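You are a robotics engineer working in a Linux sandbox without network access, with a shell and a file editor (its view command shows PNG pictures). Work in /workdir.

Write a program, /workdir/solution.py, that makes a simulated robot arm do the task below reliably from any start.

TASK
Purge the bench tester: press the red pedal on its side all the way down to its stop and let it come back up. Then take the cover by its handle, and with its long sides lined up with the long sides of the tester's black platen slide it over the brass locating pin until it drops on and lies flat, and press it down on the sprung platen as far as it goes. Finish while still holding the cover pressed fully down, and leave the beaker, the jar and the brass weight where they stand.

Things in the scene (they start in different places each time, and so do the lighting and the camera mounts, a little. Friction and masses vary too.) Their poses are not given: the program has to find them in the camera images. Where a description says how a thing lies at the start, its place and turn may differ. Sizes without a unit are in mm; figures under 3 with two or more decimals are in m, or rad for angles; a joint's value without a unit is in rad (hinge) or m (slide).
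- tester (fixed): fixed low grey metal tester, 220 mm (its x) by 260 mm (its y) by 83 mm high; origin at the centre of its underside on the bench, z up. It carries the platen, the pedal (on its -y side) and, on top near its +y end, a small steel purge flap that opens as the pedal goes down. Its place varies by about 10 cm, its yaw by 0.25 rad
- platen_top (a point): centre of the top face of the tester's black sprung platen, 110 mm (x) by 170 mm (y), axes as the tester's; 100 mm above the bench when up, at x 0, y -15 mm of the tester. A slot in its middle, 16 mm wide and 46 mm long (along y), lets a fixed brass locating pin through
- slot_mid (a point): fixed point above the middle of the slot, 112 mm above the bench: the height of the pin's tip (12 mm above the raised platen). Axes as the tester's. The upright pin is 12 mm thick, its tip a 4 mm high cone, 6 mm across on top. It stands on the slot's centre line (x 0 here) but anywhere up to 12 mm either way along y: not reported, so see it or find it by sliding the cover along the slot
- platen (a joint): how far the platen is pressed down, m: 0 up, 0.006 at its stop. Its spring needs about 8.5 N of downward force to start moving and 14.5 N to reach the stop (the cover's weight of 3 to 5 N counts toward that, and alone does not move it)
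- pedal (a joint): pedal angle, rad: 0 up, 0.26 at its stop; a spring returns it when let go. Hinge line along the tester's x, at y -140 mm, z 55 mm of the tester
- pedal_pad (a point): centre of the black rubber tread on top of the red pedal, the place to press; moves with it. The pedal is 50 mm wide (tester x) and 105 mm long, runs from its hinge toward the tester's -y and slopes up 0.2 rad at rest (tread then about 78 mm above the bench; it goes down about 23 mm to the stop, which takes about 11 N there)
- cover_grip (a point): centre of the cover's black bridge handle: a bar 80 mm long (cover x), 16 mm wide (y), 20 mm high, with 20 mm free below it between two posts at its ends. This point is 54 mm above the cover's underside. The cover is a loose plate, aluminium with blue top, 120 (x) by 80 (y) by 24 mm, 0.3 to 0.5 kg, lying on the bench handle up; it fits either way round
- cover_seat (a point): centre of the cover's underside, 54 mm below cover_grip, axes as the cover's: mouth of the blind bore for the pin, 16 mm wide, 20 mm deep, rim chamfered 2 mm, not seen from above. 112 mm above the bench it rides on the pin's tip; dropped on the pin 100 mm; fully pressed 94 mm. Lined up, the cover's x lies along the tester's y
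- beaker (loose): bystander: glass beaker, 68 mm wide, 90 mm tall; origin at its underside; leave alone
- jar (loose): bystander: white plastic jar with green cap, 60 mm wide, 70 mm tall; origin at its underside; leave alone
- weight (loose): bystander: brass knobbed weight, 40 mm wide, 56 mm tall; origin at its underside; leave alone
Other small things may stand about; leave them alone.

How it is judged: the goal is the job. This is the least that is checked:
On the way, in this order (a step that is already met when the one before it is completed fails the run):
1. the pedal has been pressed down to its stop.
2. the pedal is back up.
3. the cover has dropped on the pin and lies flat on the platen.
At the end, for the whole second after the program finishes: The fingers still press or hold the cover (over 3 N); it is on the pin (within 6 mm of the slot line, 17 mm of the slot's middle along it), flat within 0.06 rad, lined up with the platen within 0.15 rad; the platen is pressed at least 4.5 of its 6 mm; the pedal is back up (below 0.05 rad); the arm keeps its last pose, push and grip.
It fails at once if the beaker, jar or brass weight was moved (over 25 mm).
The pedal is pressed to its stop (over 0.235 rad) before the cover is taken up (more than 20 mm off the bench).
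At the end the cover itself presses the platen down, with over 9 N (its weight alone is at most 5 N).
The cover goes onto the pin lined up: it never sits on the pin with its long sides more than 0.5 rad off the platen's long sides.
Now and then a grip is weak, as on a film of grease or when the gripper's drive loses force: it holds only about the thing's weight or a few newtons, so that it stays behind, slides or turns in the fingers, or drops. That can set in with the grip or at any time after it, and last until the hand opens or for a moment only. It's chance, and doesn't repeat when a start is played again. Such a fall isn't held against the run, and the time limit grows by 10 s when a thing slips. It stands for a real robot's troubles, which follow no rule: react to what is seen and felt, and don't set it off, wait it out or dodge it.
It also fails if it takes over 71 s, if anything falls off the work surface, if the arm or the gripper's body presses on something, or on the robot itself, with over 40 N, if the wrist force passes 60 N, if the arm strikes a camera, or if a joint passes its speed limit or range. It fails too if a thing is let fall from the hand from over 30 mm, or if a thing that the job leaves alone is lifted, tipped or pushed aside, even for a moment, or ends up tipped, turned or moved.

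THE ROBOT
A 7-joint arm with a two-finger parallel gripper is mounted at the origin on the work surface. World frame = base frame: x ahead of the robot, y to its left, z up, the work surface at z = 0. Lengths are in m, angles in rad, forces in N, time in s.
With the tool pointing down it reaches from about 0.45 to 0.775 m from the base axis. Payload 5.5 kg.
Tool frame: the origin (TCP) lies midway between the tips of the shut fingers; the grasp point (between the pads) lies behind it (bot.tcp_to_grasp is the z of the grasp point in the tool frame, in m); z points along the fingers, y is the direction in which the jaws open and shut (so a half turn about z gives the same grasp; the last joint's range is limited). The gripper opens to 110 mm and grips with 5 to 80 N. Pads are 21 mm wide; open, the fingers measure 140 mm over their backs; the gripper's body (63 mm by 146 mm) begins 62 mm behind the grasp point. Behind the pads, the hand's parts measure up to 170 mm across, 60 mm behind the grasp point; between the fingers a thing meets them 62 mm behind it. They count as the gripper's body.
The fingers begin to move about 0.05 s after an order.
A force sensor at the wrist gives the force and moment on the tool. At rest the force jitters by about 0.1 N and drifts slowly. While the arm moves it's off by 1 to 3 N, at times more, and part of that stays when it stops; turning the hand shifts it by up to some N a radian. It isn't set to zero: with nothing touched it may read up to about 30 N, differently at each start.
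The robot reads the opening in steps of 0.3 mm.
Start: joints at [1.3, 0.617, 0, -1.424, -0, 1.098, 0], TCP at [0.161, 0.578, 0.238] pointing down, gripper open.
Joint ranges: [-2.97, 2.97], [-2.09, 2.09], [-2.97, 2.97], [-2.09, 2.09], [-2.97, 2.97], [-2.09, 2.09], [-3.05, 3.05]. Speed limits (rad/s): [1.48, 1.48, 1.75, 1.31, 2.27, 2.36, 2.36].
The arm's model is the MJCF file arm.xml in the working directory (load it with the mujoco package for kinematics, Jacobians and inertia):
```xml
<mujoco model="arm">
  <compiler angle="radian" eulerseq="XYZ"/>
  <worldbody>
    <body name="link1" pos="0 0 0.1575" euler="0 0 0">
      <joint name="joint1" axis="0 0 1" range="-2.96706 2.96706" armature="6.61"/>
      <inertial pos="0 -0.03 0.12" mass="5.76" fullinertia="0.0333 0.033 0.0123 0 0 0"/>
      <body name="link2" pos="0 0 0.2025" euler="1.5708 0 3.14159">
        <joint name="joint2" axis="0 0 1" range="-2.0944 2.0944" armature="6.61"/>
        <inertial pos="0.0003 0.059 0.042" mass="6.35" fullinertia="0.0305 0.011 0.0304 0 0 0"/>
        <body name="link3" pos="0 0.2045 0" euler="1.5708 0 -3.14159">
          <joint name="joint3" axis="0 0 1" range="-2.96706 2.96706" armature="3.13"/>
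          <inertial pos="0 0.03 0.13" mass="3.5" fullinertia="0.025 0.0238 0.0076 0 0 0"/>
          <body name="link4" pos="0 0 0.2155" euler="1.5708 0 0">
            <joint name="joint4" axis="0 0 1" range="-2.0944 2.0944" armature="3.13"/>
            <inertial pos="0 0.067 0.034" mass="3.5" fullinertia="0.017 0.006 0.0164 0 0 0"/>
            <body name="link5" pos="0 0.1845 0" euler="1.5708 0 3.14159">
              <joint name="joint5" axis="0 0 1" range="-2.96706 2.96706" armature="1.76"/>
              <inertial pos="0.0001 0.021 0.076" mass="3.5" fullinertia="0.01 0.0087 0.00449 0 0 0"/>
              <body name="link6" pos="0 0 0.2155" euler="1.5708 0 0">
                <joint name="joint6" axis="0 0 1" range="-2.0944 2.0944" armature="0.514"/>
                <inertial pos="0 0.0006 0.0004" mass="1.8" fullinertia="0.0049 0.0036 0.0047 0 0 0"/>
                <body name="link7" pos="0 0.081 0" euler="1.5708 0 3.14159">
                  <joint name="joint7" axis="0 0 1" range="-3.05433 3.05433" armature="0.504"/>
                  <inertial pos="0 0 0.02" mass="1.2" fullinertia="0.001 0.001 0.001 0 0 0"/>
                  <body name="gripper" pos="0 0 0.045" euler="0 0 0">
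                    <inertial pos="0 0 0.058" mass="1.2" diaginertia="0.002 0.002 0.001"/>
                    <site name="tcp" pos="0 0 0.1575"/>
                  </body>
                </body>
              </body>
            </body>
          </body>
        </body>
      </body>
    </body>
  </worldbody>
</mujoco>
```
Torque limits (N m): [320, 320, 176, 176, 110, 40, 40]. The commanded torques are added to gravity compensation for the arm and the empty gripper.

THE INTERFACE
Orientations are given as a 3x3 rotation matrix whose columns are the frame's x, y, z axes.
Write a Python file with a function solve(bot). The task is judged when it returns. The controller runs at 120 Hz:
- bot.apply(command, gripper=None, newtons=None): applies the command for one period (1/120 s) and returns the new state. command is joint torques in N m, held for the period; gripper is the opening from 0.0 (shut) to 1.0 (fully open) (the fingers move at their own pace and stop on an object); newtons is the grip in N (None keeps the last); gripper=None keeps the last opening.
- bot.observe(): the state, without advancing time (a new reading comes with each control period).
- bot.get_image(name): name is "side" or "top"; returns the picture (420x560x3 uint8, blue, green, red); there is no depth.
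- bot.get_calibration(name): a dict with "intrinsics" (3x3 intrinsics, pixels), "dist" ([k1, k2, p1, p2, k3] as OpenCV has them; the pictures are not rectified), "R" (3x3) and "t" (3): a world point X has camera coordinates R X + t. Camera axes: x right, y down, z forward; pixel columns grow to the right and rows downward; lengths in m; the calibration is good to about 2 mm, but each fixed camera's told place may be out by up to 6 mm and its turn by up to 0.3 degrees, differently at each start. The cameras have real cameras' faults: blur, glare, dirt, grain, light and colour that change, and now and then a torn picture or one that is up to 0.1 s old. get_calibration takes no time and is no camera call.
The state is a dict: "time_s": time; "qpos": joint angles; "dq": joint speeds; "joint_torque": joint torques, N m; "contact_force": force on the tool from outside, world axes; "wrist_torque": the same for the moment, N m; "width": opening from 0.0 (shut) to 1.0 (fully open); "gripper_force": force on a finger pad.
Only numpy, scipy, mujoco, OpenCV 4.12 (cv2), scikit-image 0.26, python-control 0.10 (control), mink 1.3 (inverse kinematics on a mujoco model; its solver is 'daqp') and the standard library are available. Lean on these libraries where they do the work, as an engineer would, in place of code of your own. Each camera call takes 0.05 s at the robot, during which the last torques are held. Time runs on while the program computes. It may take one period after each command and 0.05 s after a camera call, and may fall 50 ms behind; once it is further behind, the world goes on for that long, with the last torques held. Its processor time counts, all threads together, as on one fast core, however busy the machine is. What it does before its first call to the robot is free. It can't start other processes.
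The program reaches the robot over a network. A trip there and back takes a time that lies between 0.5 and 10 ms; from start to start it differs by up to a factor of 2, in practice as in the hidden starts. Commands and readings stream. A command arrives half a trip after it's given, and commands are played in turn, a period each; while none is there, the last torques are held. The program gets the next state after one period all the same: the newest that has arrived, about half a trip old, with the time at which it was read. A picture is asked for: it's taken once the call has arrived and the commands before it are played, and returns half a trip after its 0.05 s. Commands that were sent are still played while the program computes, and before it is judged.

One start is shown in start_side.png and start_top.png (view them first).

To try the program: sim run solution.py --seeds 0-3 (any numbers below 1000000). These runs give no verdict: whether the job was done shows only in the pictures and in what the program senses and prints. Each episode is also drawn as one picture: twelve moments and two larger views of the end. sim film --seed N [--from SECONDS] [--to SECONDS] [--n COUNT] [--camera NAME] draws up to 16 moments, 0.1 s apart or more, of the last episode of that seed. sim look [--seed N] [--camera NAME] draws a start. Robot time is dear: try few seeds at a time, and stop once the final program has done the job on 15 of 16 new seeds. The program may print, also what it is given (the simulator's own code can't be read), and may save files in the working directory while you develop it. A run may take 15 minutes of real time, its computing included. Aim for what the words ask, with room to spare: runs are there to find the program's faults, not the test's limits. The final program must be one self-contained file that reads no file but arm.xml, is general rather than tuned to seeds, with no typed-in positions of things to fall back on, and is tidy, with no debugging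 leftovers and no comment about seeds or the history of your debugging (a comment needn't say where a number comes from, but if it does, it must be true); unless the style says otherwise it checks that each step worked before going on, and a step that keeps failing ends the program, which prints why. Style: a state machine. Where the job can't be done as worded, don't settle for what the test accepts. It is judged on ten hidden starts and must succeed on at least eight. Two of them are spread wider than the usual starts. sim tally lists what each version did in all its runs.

View /workdir/start_side.png

View /workdir/start_top.png

```bash
cd /workdir; ls -la; cat arm.xml | head -5; sim --help; sim run --help; sim look --help; sim film --help; nproc; python -V
```

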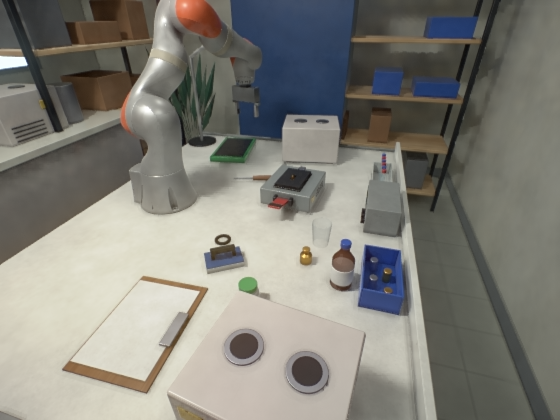

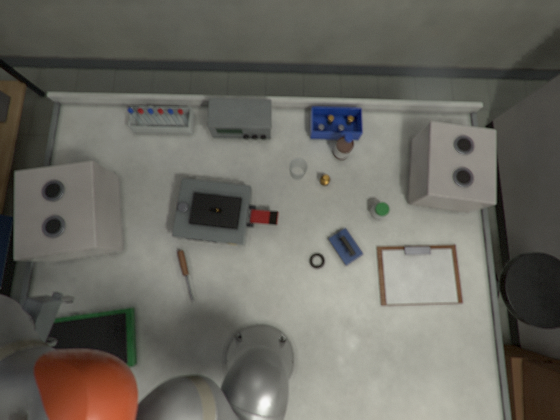

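```text
total 564
drwxr-xr-x  3 agent agent   4096 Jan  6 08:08 .
drwxr-xr-x 23 root  root    4096 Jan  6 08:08 ..
-rw-r--r--  1 agent agent   2241 Jan  1  1970 arm.xml
drwxr-xr-x  2 agent agent   4096 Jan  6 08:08 pics
-rw-r--r--  1 agent agent 249990 Jan  1  1970 start_side.png
-rw-r--r--  1 agent agent 305964 Jan  1  1970 start_top.png
<mujoco model="arm">
  <compiler angle="radian" eulerseq="XYZ"/>
  <worldbody>
    <body name="link1" pos="0 0 0.1575" euler="0 0 0">
      <joint name="joint1" axis="0 0 1" range="-2.96706 2.96706" armature="6.61"/>
usage: sim [-h] {run,look,film,tally} ...

positional arguments:
  {run,look,film,tally}

options:
  -h, --help            show this help message and exit
usage: sim run [-h] [--seeds SEEDS] [--film] program

positional arguments:
  program

options:
  -h, --help     show this help message and exit
  --seeds SEEDS
  --film
usage: sim look [-h] [--seed SEED] [--camera CAMERA]

options:
  -h, --help       show this help message and exit
  --seed SEED
  --camera CAMERA
usage: sim film [-h] [--seed SEED] [--from START] [--to STOP] [--n N]
                [--camera CAMERA]

options:
  -h, --help       show this help message and exit
  --seed SEED
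  --from START
  --to STOP
  --n N
  --camera CAMERA
4
Python 3.13.15
```

```bash
cd /workdir; mkdir -p data; cat > grab.py <<'E'
import numpy as np, pickle, os, time
def solve(bot):
    s=bot.observe(); print(s, bot.tcp_to_grasp, [a for a in dir(bot) if not a.startswith('_')])
    d={}
    for c in ('side','top'):
        d[c+'_cal']=bot.get_calibration(c)
        d[c]=[bot.get_image(c) for _ in range(6)]
    print(d['side_cal'],d['top_cal'])
    print(bot.observe())
    n=len(os.listdir('data'))
    pickle.dump(d,open(f'data/g{time.time():.3f}_{os.getpid()}.pkl','wb'))
E
sim run grab.py --seeds 0-1; ls data pics; sim look --seed 2; sim tally
```

```text
seed 0: ran (1.91 s)
  peaks (forces smoothed over 0.04 s; joint_speed as a share of its limit): {'wrist_N': 0.47, 'joint_speed': 0.01}
  printed:
    {'time_s': 0.0, 'qpos': array([ 1.29998530e+00,  6.17856583e-01,  3.66120151e-05, -1.42481572e+00,
            1.86109219e-05,  1.09826158e+00,  2.77914233e-05]), 'dq': array([-6.08517441e-04, -2.54199881e-04, -5.01503651e-04, -1.85908324e-05,
            2.85316248e-04,  9.36460525e-04,  9.23665214e-05]), 'joint_torque': array([-1.30560890e-02, -6.02254509e+01, -4.88079996e-01,  2.47097214e+01,
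           -6.37197580e-01, -4.64667029e-04,  1.25116579e-02]), 'contact_force': array([ 2.6590602 ,  4.82345523, -8.06096279]), 'wrist_torque': array([ 0.2037499 , -0.02532977,  0.05092562]), 'gripper_force': 0.0, 'width': 0.9988778280542987} -0.0125 ['Unreachable', 'apply', 'get_calibration', 'get_image', 'observe', 'tcp_to_grasp']
    {'intrinsics': array([[306.31416667,   0.        , 278.45      ],
           [  0.        , 306.31416667, 210.12416667],
           [  0.        ,   0.        ,   1.        ]]), 'dist': array([0., 0., 0., 0., 0.]), 'R': array([[ 0.97095201,  0.23909953,  0.00914358],
           [ 0.1256293 , -0.47689637, -0.86993513],
           [-0.20364054,  0.84581397, -0.4930814 ]]), 't': array([-0.52079071, -0.01799527,  1.34803413])} {'intrinsics': array([[320.4075 ,   0.     , 281.24125],
           [  0.     , 320.45125, 205.6675 ],
           [  0.     ,   0.     ,   1.     ]]), 'dist': array([-0.03299,  0.0374 ,  0.00034, -0.00014, -0.01302]), 'R': array([[-0.00728738, -0.99997203,  0.0016862 ],
           [-0.98104496,  0.00682289, -0.1936601 ],
           [ 0.19364318, -0.00306552, -0.98106724]]), 't': array([-0.06050877,  0.55707324,  1.12553316])}
    {'time_s': 0.6083, 'qpos': array([ 1.30002028e+00,  6.17921170e-01,  3.56912489e-05, -1.42468708e+00,
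            9.86846123e-06,  1.09812439e+00, -8.71349676e-06]), 'dq': array([-7.90746313e-05, -1.53434998e-04,  1.59133902e-04, -2.12175452e-04,
           -6.92064794e-05, -7.11144770e-04,  2.71307065e-04]), 'joint_torque': array([-3.40991259e-03, -6.02362840e+01, -4.97880043e-01,  2.47265645e+01,
           -6.25082994e-01, -8.86734906e-03, -2.17693540e-02]), 'contact_force': array([ 2.64470127,  4.76469539, -7.96581202]), 'wrist_torque': array([ 0.2012849 , -0.01638659,  0.05412899]), 'gripper_force': 0.0, 'width': 0.9988778280542987}
seed 1: ran (1.91 s)
  peaks (forces smoothed over 0.04 s; joint_speed as a share of its limit): {'wrist_N': 0.47, 'joint_speed': 0.01}
  printed:
    {'time_s': 0.0, 'qpos': array([ 1.30000313e+00,  6.17872919e-01,  1.17528164e-05, -1.42483346e+00,
            2.36463974e-05,  1.09830872e+00, -7.44191547e-06]), 'dq': array([-5.20070157e-04, -2.95754473e-05,  6.52462952e-04,  5.04658962e-04,
            3.61239992e-04,  4.77350069e-04,  2.65650872e-04]), 'joint_torque': array([-1.12269565e-02, -6.02118404e+01, -4.81536941e-01,  2.47259232e+01,
           -6.25073534e-01,  4.76271205e-03,  1.22985543e-02]), 'contact_force': array([ 0.63893002, -4.80315199, -2.08415428]), 'wrist_torque': array([ 0.00690315, -0.02666378,  0.05313457]), 'gripper_force': 0.0, 'width': 0.9988778280542987} -0.0125 ['Unreachable', 'apply', 'get_calibration', 'get_image', 'observe', 'tcp_to_grasp']
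    {'intrinsics': array([[306.31416667,   0.        , 278.45      ],
           [  0.        , 306.31416667, 210.12416667],
           [  0.        ,   0.        ,   1.        ]]), 'dist': array([0., 0., 0., 0., 0.]), 'R': array([[ 0.97483264,  0.22160521, -0.02434041],
           [ 0.09157202, -0.49756477, -0.86257977],
           [-0.20326311,  0.83864201, -0.50533522]]), 't': array([-0.52225583,  0.00228018,  1.34358568])} {'intrinsics': array([[320.4075 ,   0.     , 281.24125],
           [  0.     , 320.45125, 205.6675 ],
           [  0.     ,   0.     ,   1.     ]]), 'dist': array([-0.03299,  0.0374 ,  0.00034, -0.00014, -0.01302]), 'R': array([[-4.15664114e-02, -9.99092389e-01, -9.30763159e-03],
           [-9.78571788e-01,  4.25894245e-02, -2.01453210e-01],
           [ 2.01666776e-01,  7.34498672e-04, -9.79453915e-01]]), 't': array([-0.02584944,  0.55454659,  1.14532536])}
    {'time_s': 0.6083, 'qpos': array([ 1.29998866e+00,  6.17901912e-01,  1.80390466e-05, -1.42470885e+00,
            1.01977516e-05,  1.09815451e+00,  1.00245974e-05]), 'dq': array([-2.77965246e-04,  9.19944391e-05,  1.98443764e-05, -4.23921685e-05,
           -7.97954964e-04, -5.18095148e-04,  2.62764938e-04]), 'joint_torque': array([ 1.20209943e-04, -6.02421980e+01, -5.14098174e-01,  2.47075955e+01,
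           -6.26223564e-01, -2.72017637e-03, -1.65475720e-03]), 'contact_force': array([ 0.63813298, -4.71088078, -2.20843772]), 'wrist_torque': array([ 0.0062791 , -0.02164803,  0.05431518]), 'gripper_force': 0.0, 'width': 0.9988778280542987}
2 run
data:
g1799222932.287_923.pkl
g1799222932.637_922.pkl

pics:
picture: /workdir/pics/look_1.png
version 1, grab.py: 2 runs, on seeds 0-1; peak wrist force 0 N, highest fall 0 mm, largest shift of a thing to be left alone 0 mm
The program as it stands hasn't run.
```

```bash
cd /workdir; sim run grab.py --seeds 2-15 | grep -c ran; ls data; cat > view.py <<'E'
import pickle,glob,cv2,numpy as np
fs=sorted(glob.glob('data/g*.pkl'))
D=[pickle.load(open(f,'rb')) for f in fs]
for c in('top','side'):
    ims=[d[c][0] for d in D]
    cv2.imwrite(f'pics/all_{c}.png',np.vstack([np.hstack(ims[i*4:i*4+4]) for i in range(4)]))
for d in D:
    print([(-d[c+'_cal']['R'].T@d[c+'_cal']['t']).round(3) for c in('top','side')])
E
python view.py
```

View /workdir/pics/all_top.png

View /workdir/pics/all_side.png

```text
14
g1799222932.287_923.pkl
g1799222932.637_922.pkl
g1799222949.533_2390.pkl
g1799222950.124_2392.pkl
g1799222950.305_2397.pkl
g1799222950.747_2393.pkl
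g1799222956.472_5134.pkl
g1799222958.242_5218.pkl
g1799222958.279_5215.pkl
g1799222959.842_5221.pkl
g1799222964.405_7364.pkl
g1799222964.793_7962.pkl
g1799222966.162_7956.pkl
g1799222967.608_8272.pkl
g1799222970.547_10275.pkl
g1799222971.278_10370.pkl
[array([ 0.328, -0.061,  1.212]), array([ 0.782, -1.024,  0.654])]
[array([ 0.311, -0.05 ,  1.233]), array([ 0.782, -1.01 ,  0.668])]
[array([ 0.322, -0.033,  1.239]), array([ 0.778, -1.006,  0.69 ])]
[array([ 0.335, -0.05 ,  1.239]), array([ 0.762, -1.   ,  0.654])]
[array([ 0.321, -0.038,  1.224]), array([ 0.765, -1.013,  0.674])]
[array([ 0.312, -0.063,  1.237]), array([ 0.798, -1.037,  0.683])]
[array([ 0.348, -0.064,  1.227]), array([ 0.783, -1.024,  0.667])]
[array([ 0.343, -0.042,  1.229]), array([ 0.797, -1.023,  0.692])]
[array([ 0.307, -0.06 ,  1.217]), array([ 0.764, -1.029,  0.674])]
[array([ 0.321, -0.051,  1.238]), array([ 0.796, -1.008,  0.676])]
[array([ 0.347, -0.06 ,  1.244]), array([ 0.8  , -1.005,  0.693])]
[array([ 0.33 , -0.044,  1.226]), array([ 0.765, -1.005,  0.686])]
[array([ 0.318, -0.058,  1.244]), array([ 0.789, -1.026,  0.696])]
[array([ 0.345, -0.053,  1.24 ]), array([ 0.769, -1.018,  0.684])]
[array([ 0.342, -0.051,  1.231]), array([ 0.774, -1.027,  0.672])]
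[array([ 0.318, -0.046,  1.239]), array([ 0.777, -1.013,  0.684])]
```

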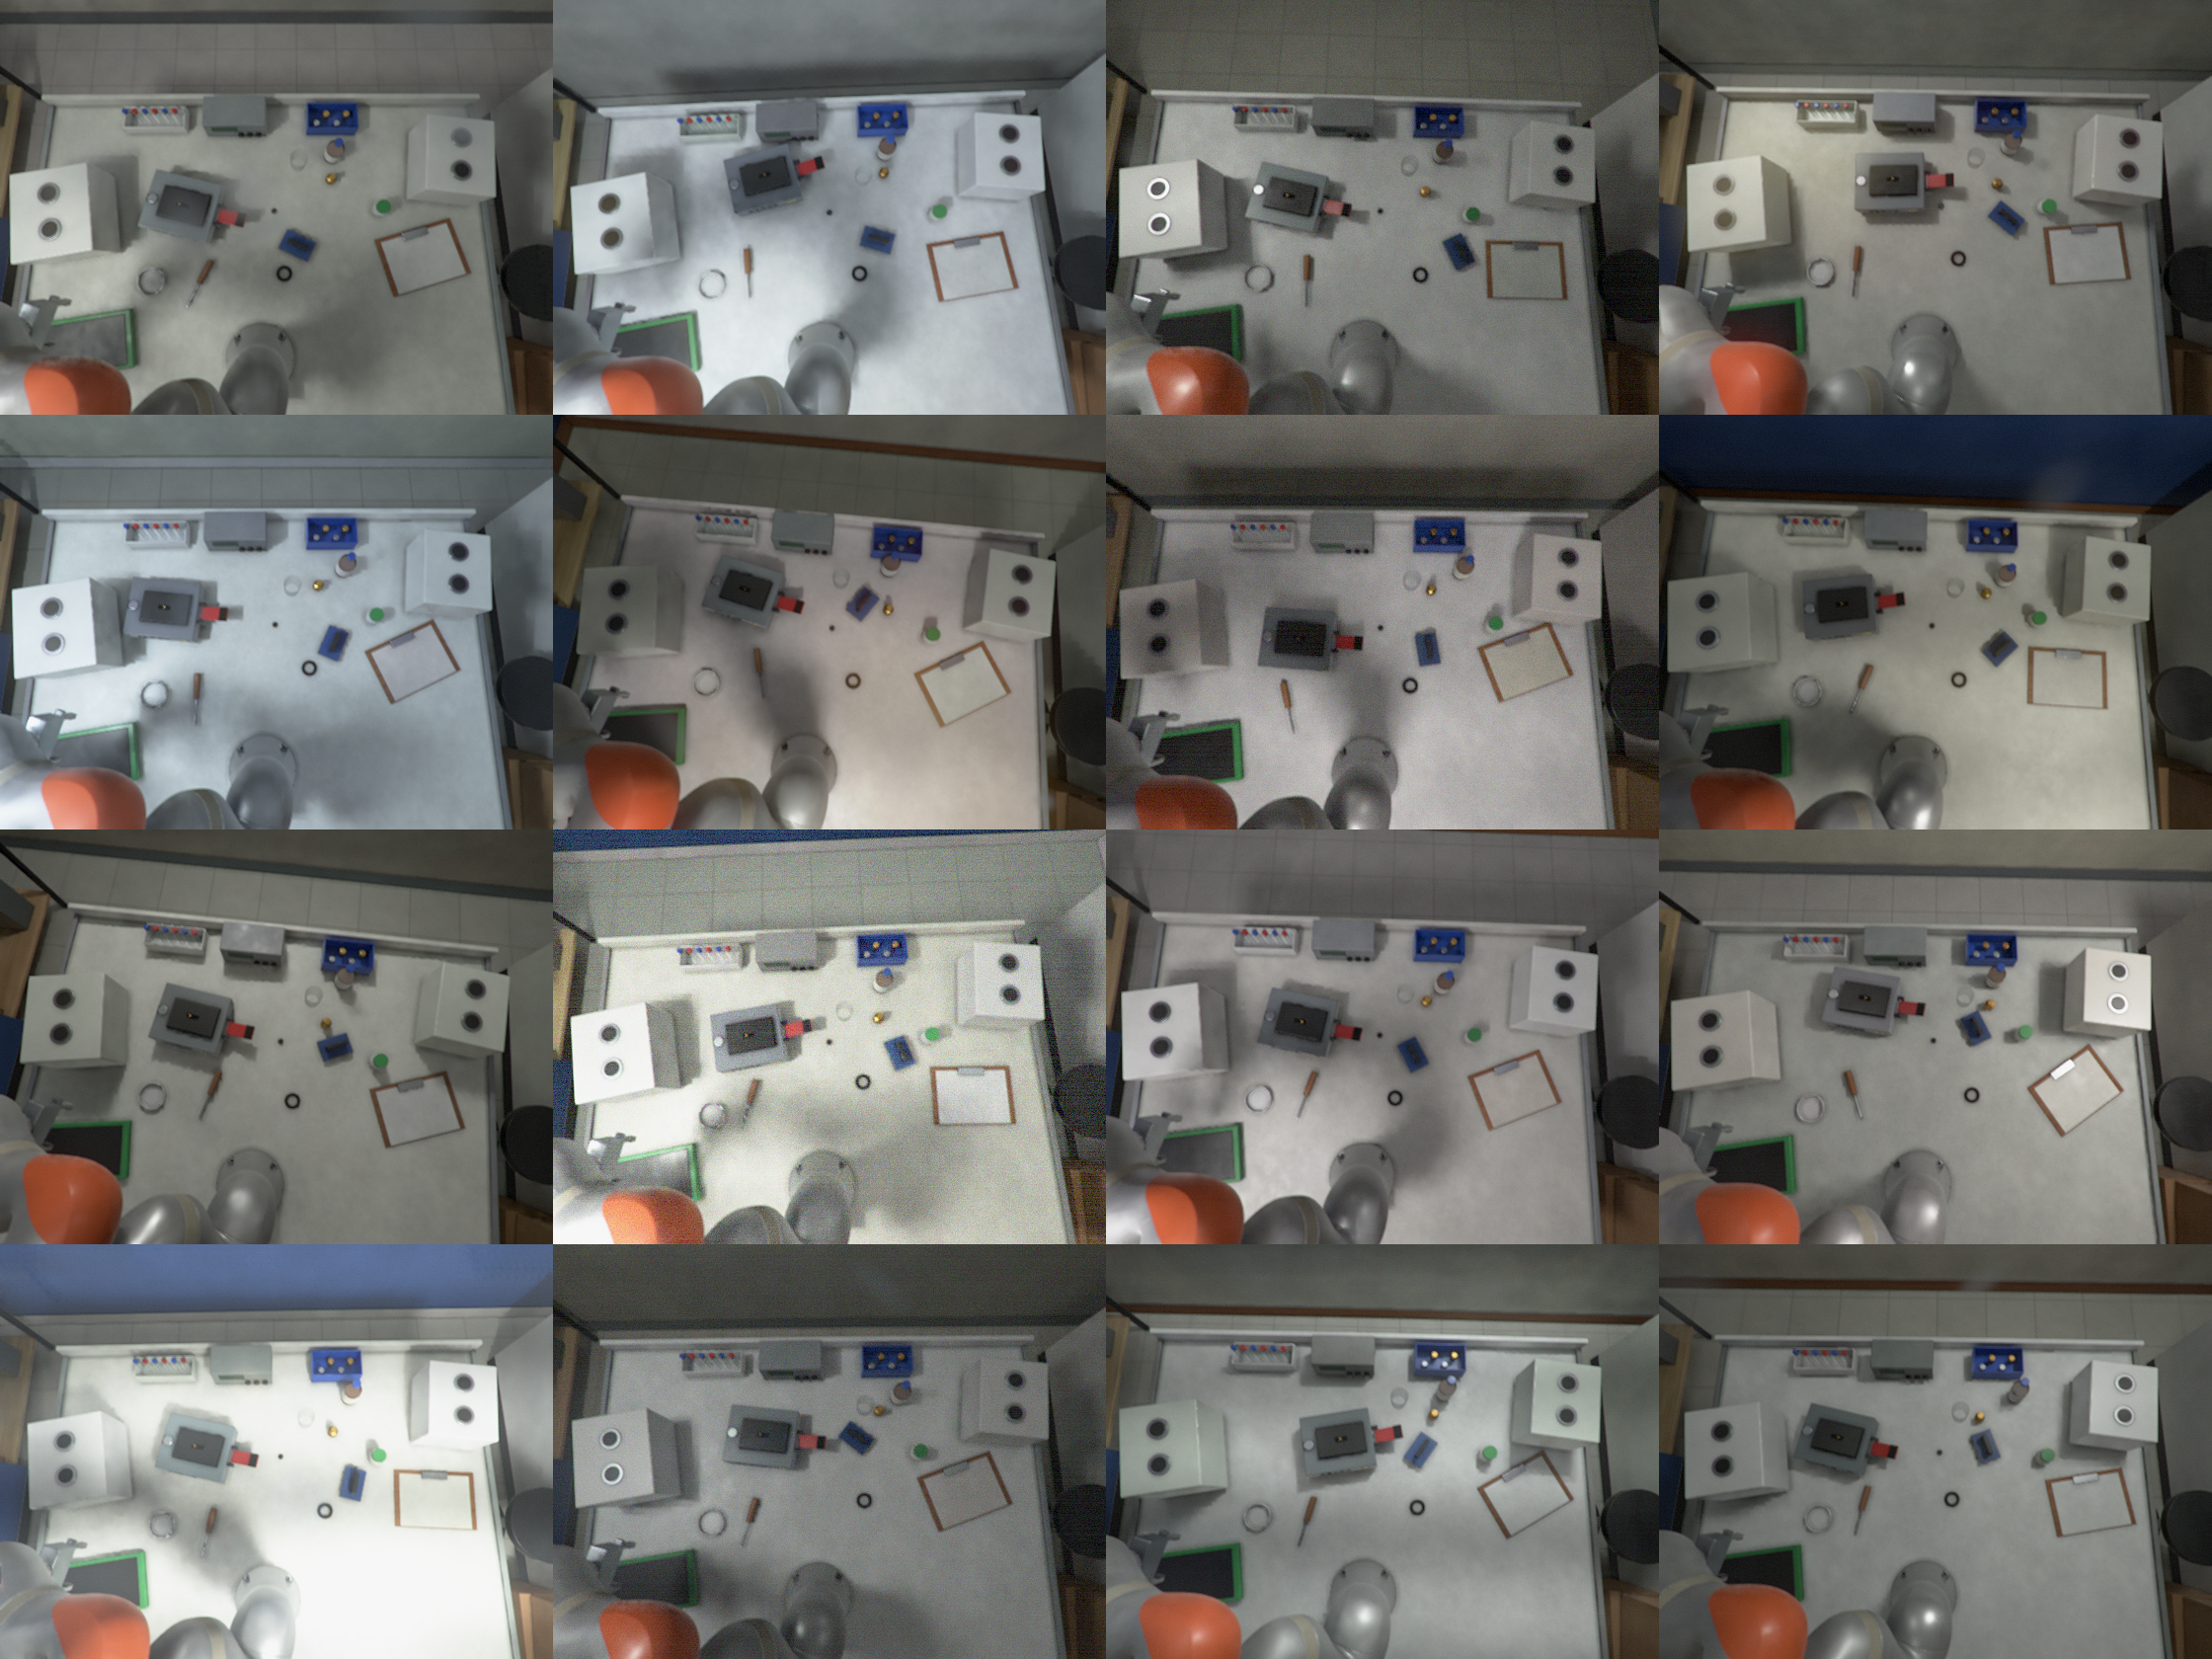

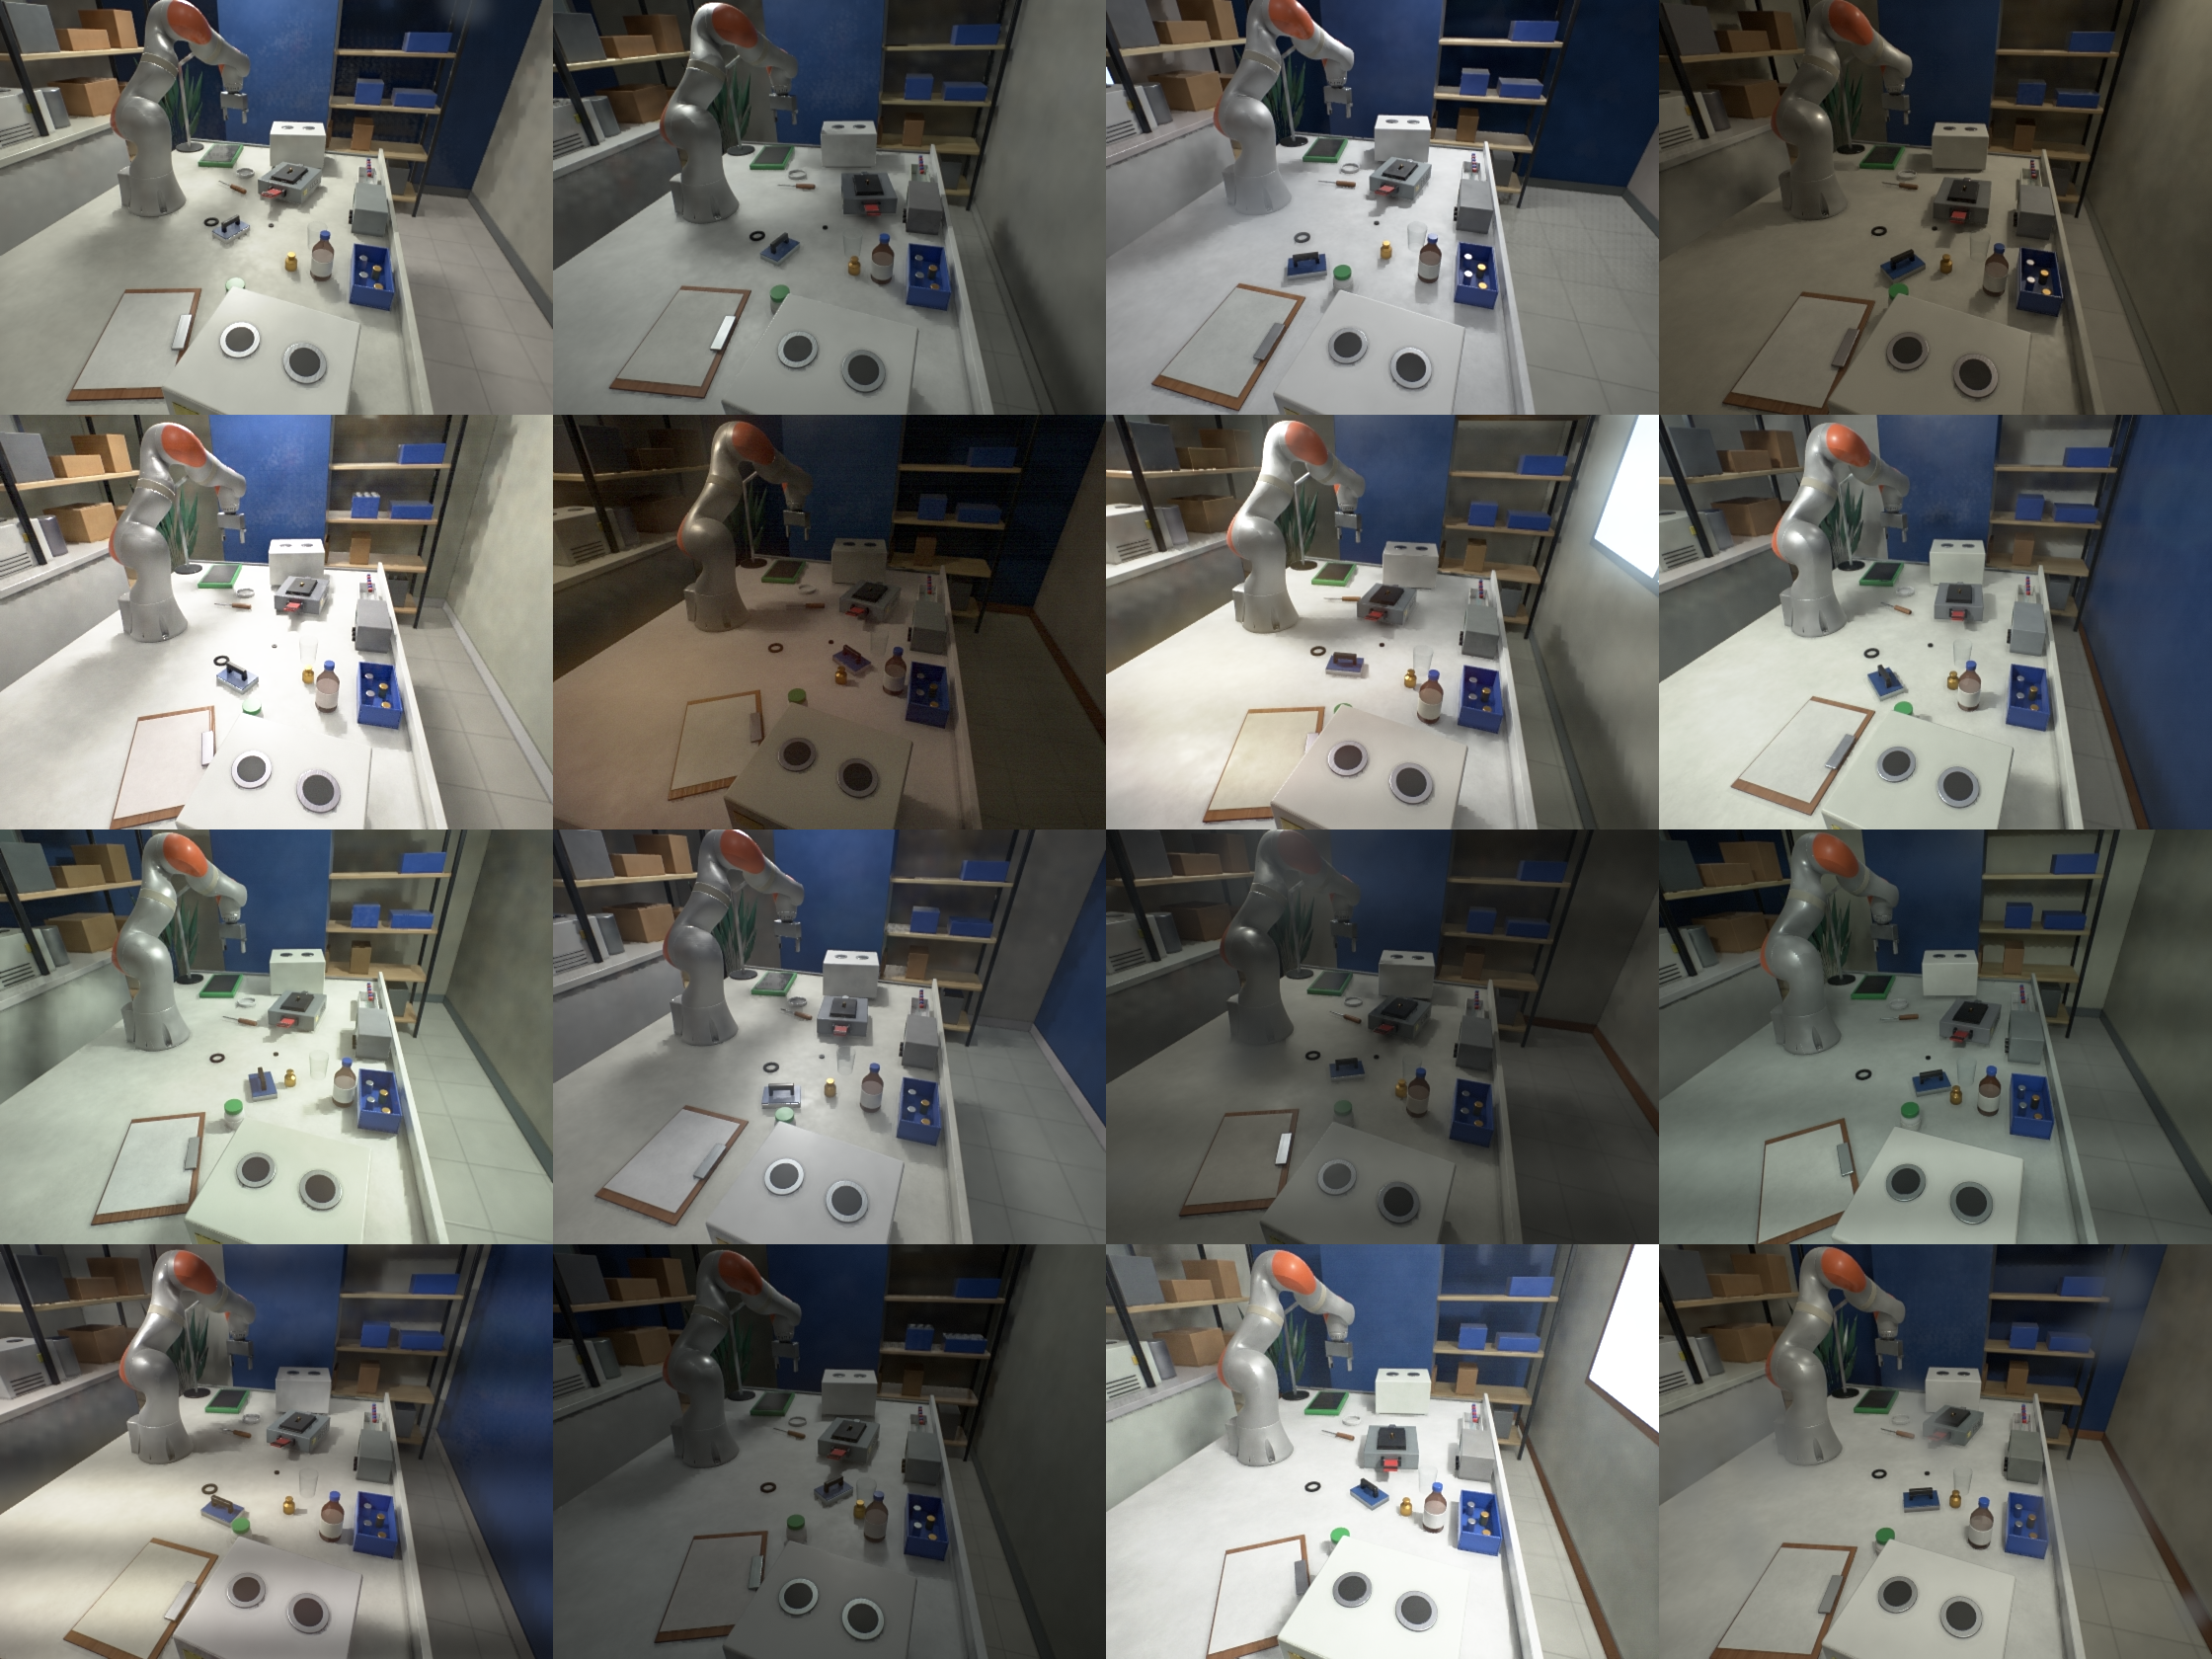

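```bash
cd /workdir; cat > view2.py <<'E'
import pickle,glob,cv2,numpy as np
fs=sorted(glob.glob('data/g*.pkl'))
D=[pickle.load(open(f,'rb')) for f in fs]
def proj(cal,X):
    return cv2.projectPoints(X.reshape(-1,3),cv2.Rodrigues(cal['R'])[0],cal['t'],cal['intrinsics'],cal['dist'])[0].reshape(X.shape[:-1]+(2,))
def ortho(im,cal,z,x0,x1,y0,y1,res):
    xs=np.arange(x1,x0,-res);ys=np.arange(y1,y0,-res)
    X,Y=np.meshgrid(xs,ys,indexing='ij')
    uv=proj(cal,np.stack([X,Y,X*0+z],-1)).astype(np.float32)
    return cv2.remap(im,uv[...,0],uv[...,1],cv2.INTER_CUBIC)
out=[]
for d in D[:8]:
    im=np.median(np.array(d['top']),0).astype(np.uint8)
    o=ortho(im,d['top_cal'],0.1,0.3,0.85,-0.5,0.5,0.001)
    o=np.clip(o*(200/np.percentile(o,80)),0,255).astype(np.uint8)
    out.append(o)
cv2.imwrite('pics/o.png',np.vstack([np.hstack(out[i*2:i*2+2]) for i in range(4)]))
E
python view2.py
```

View /workdir/pics/o.png

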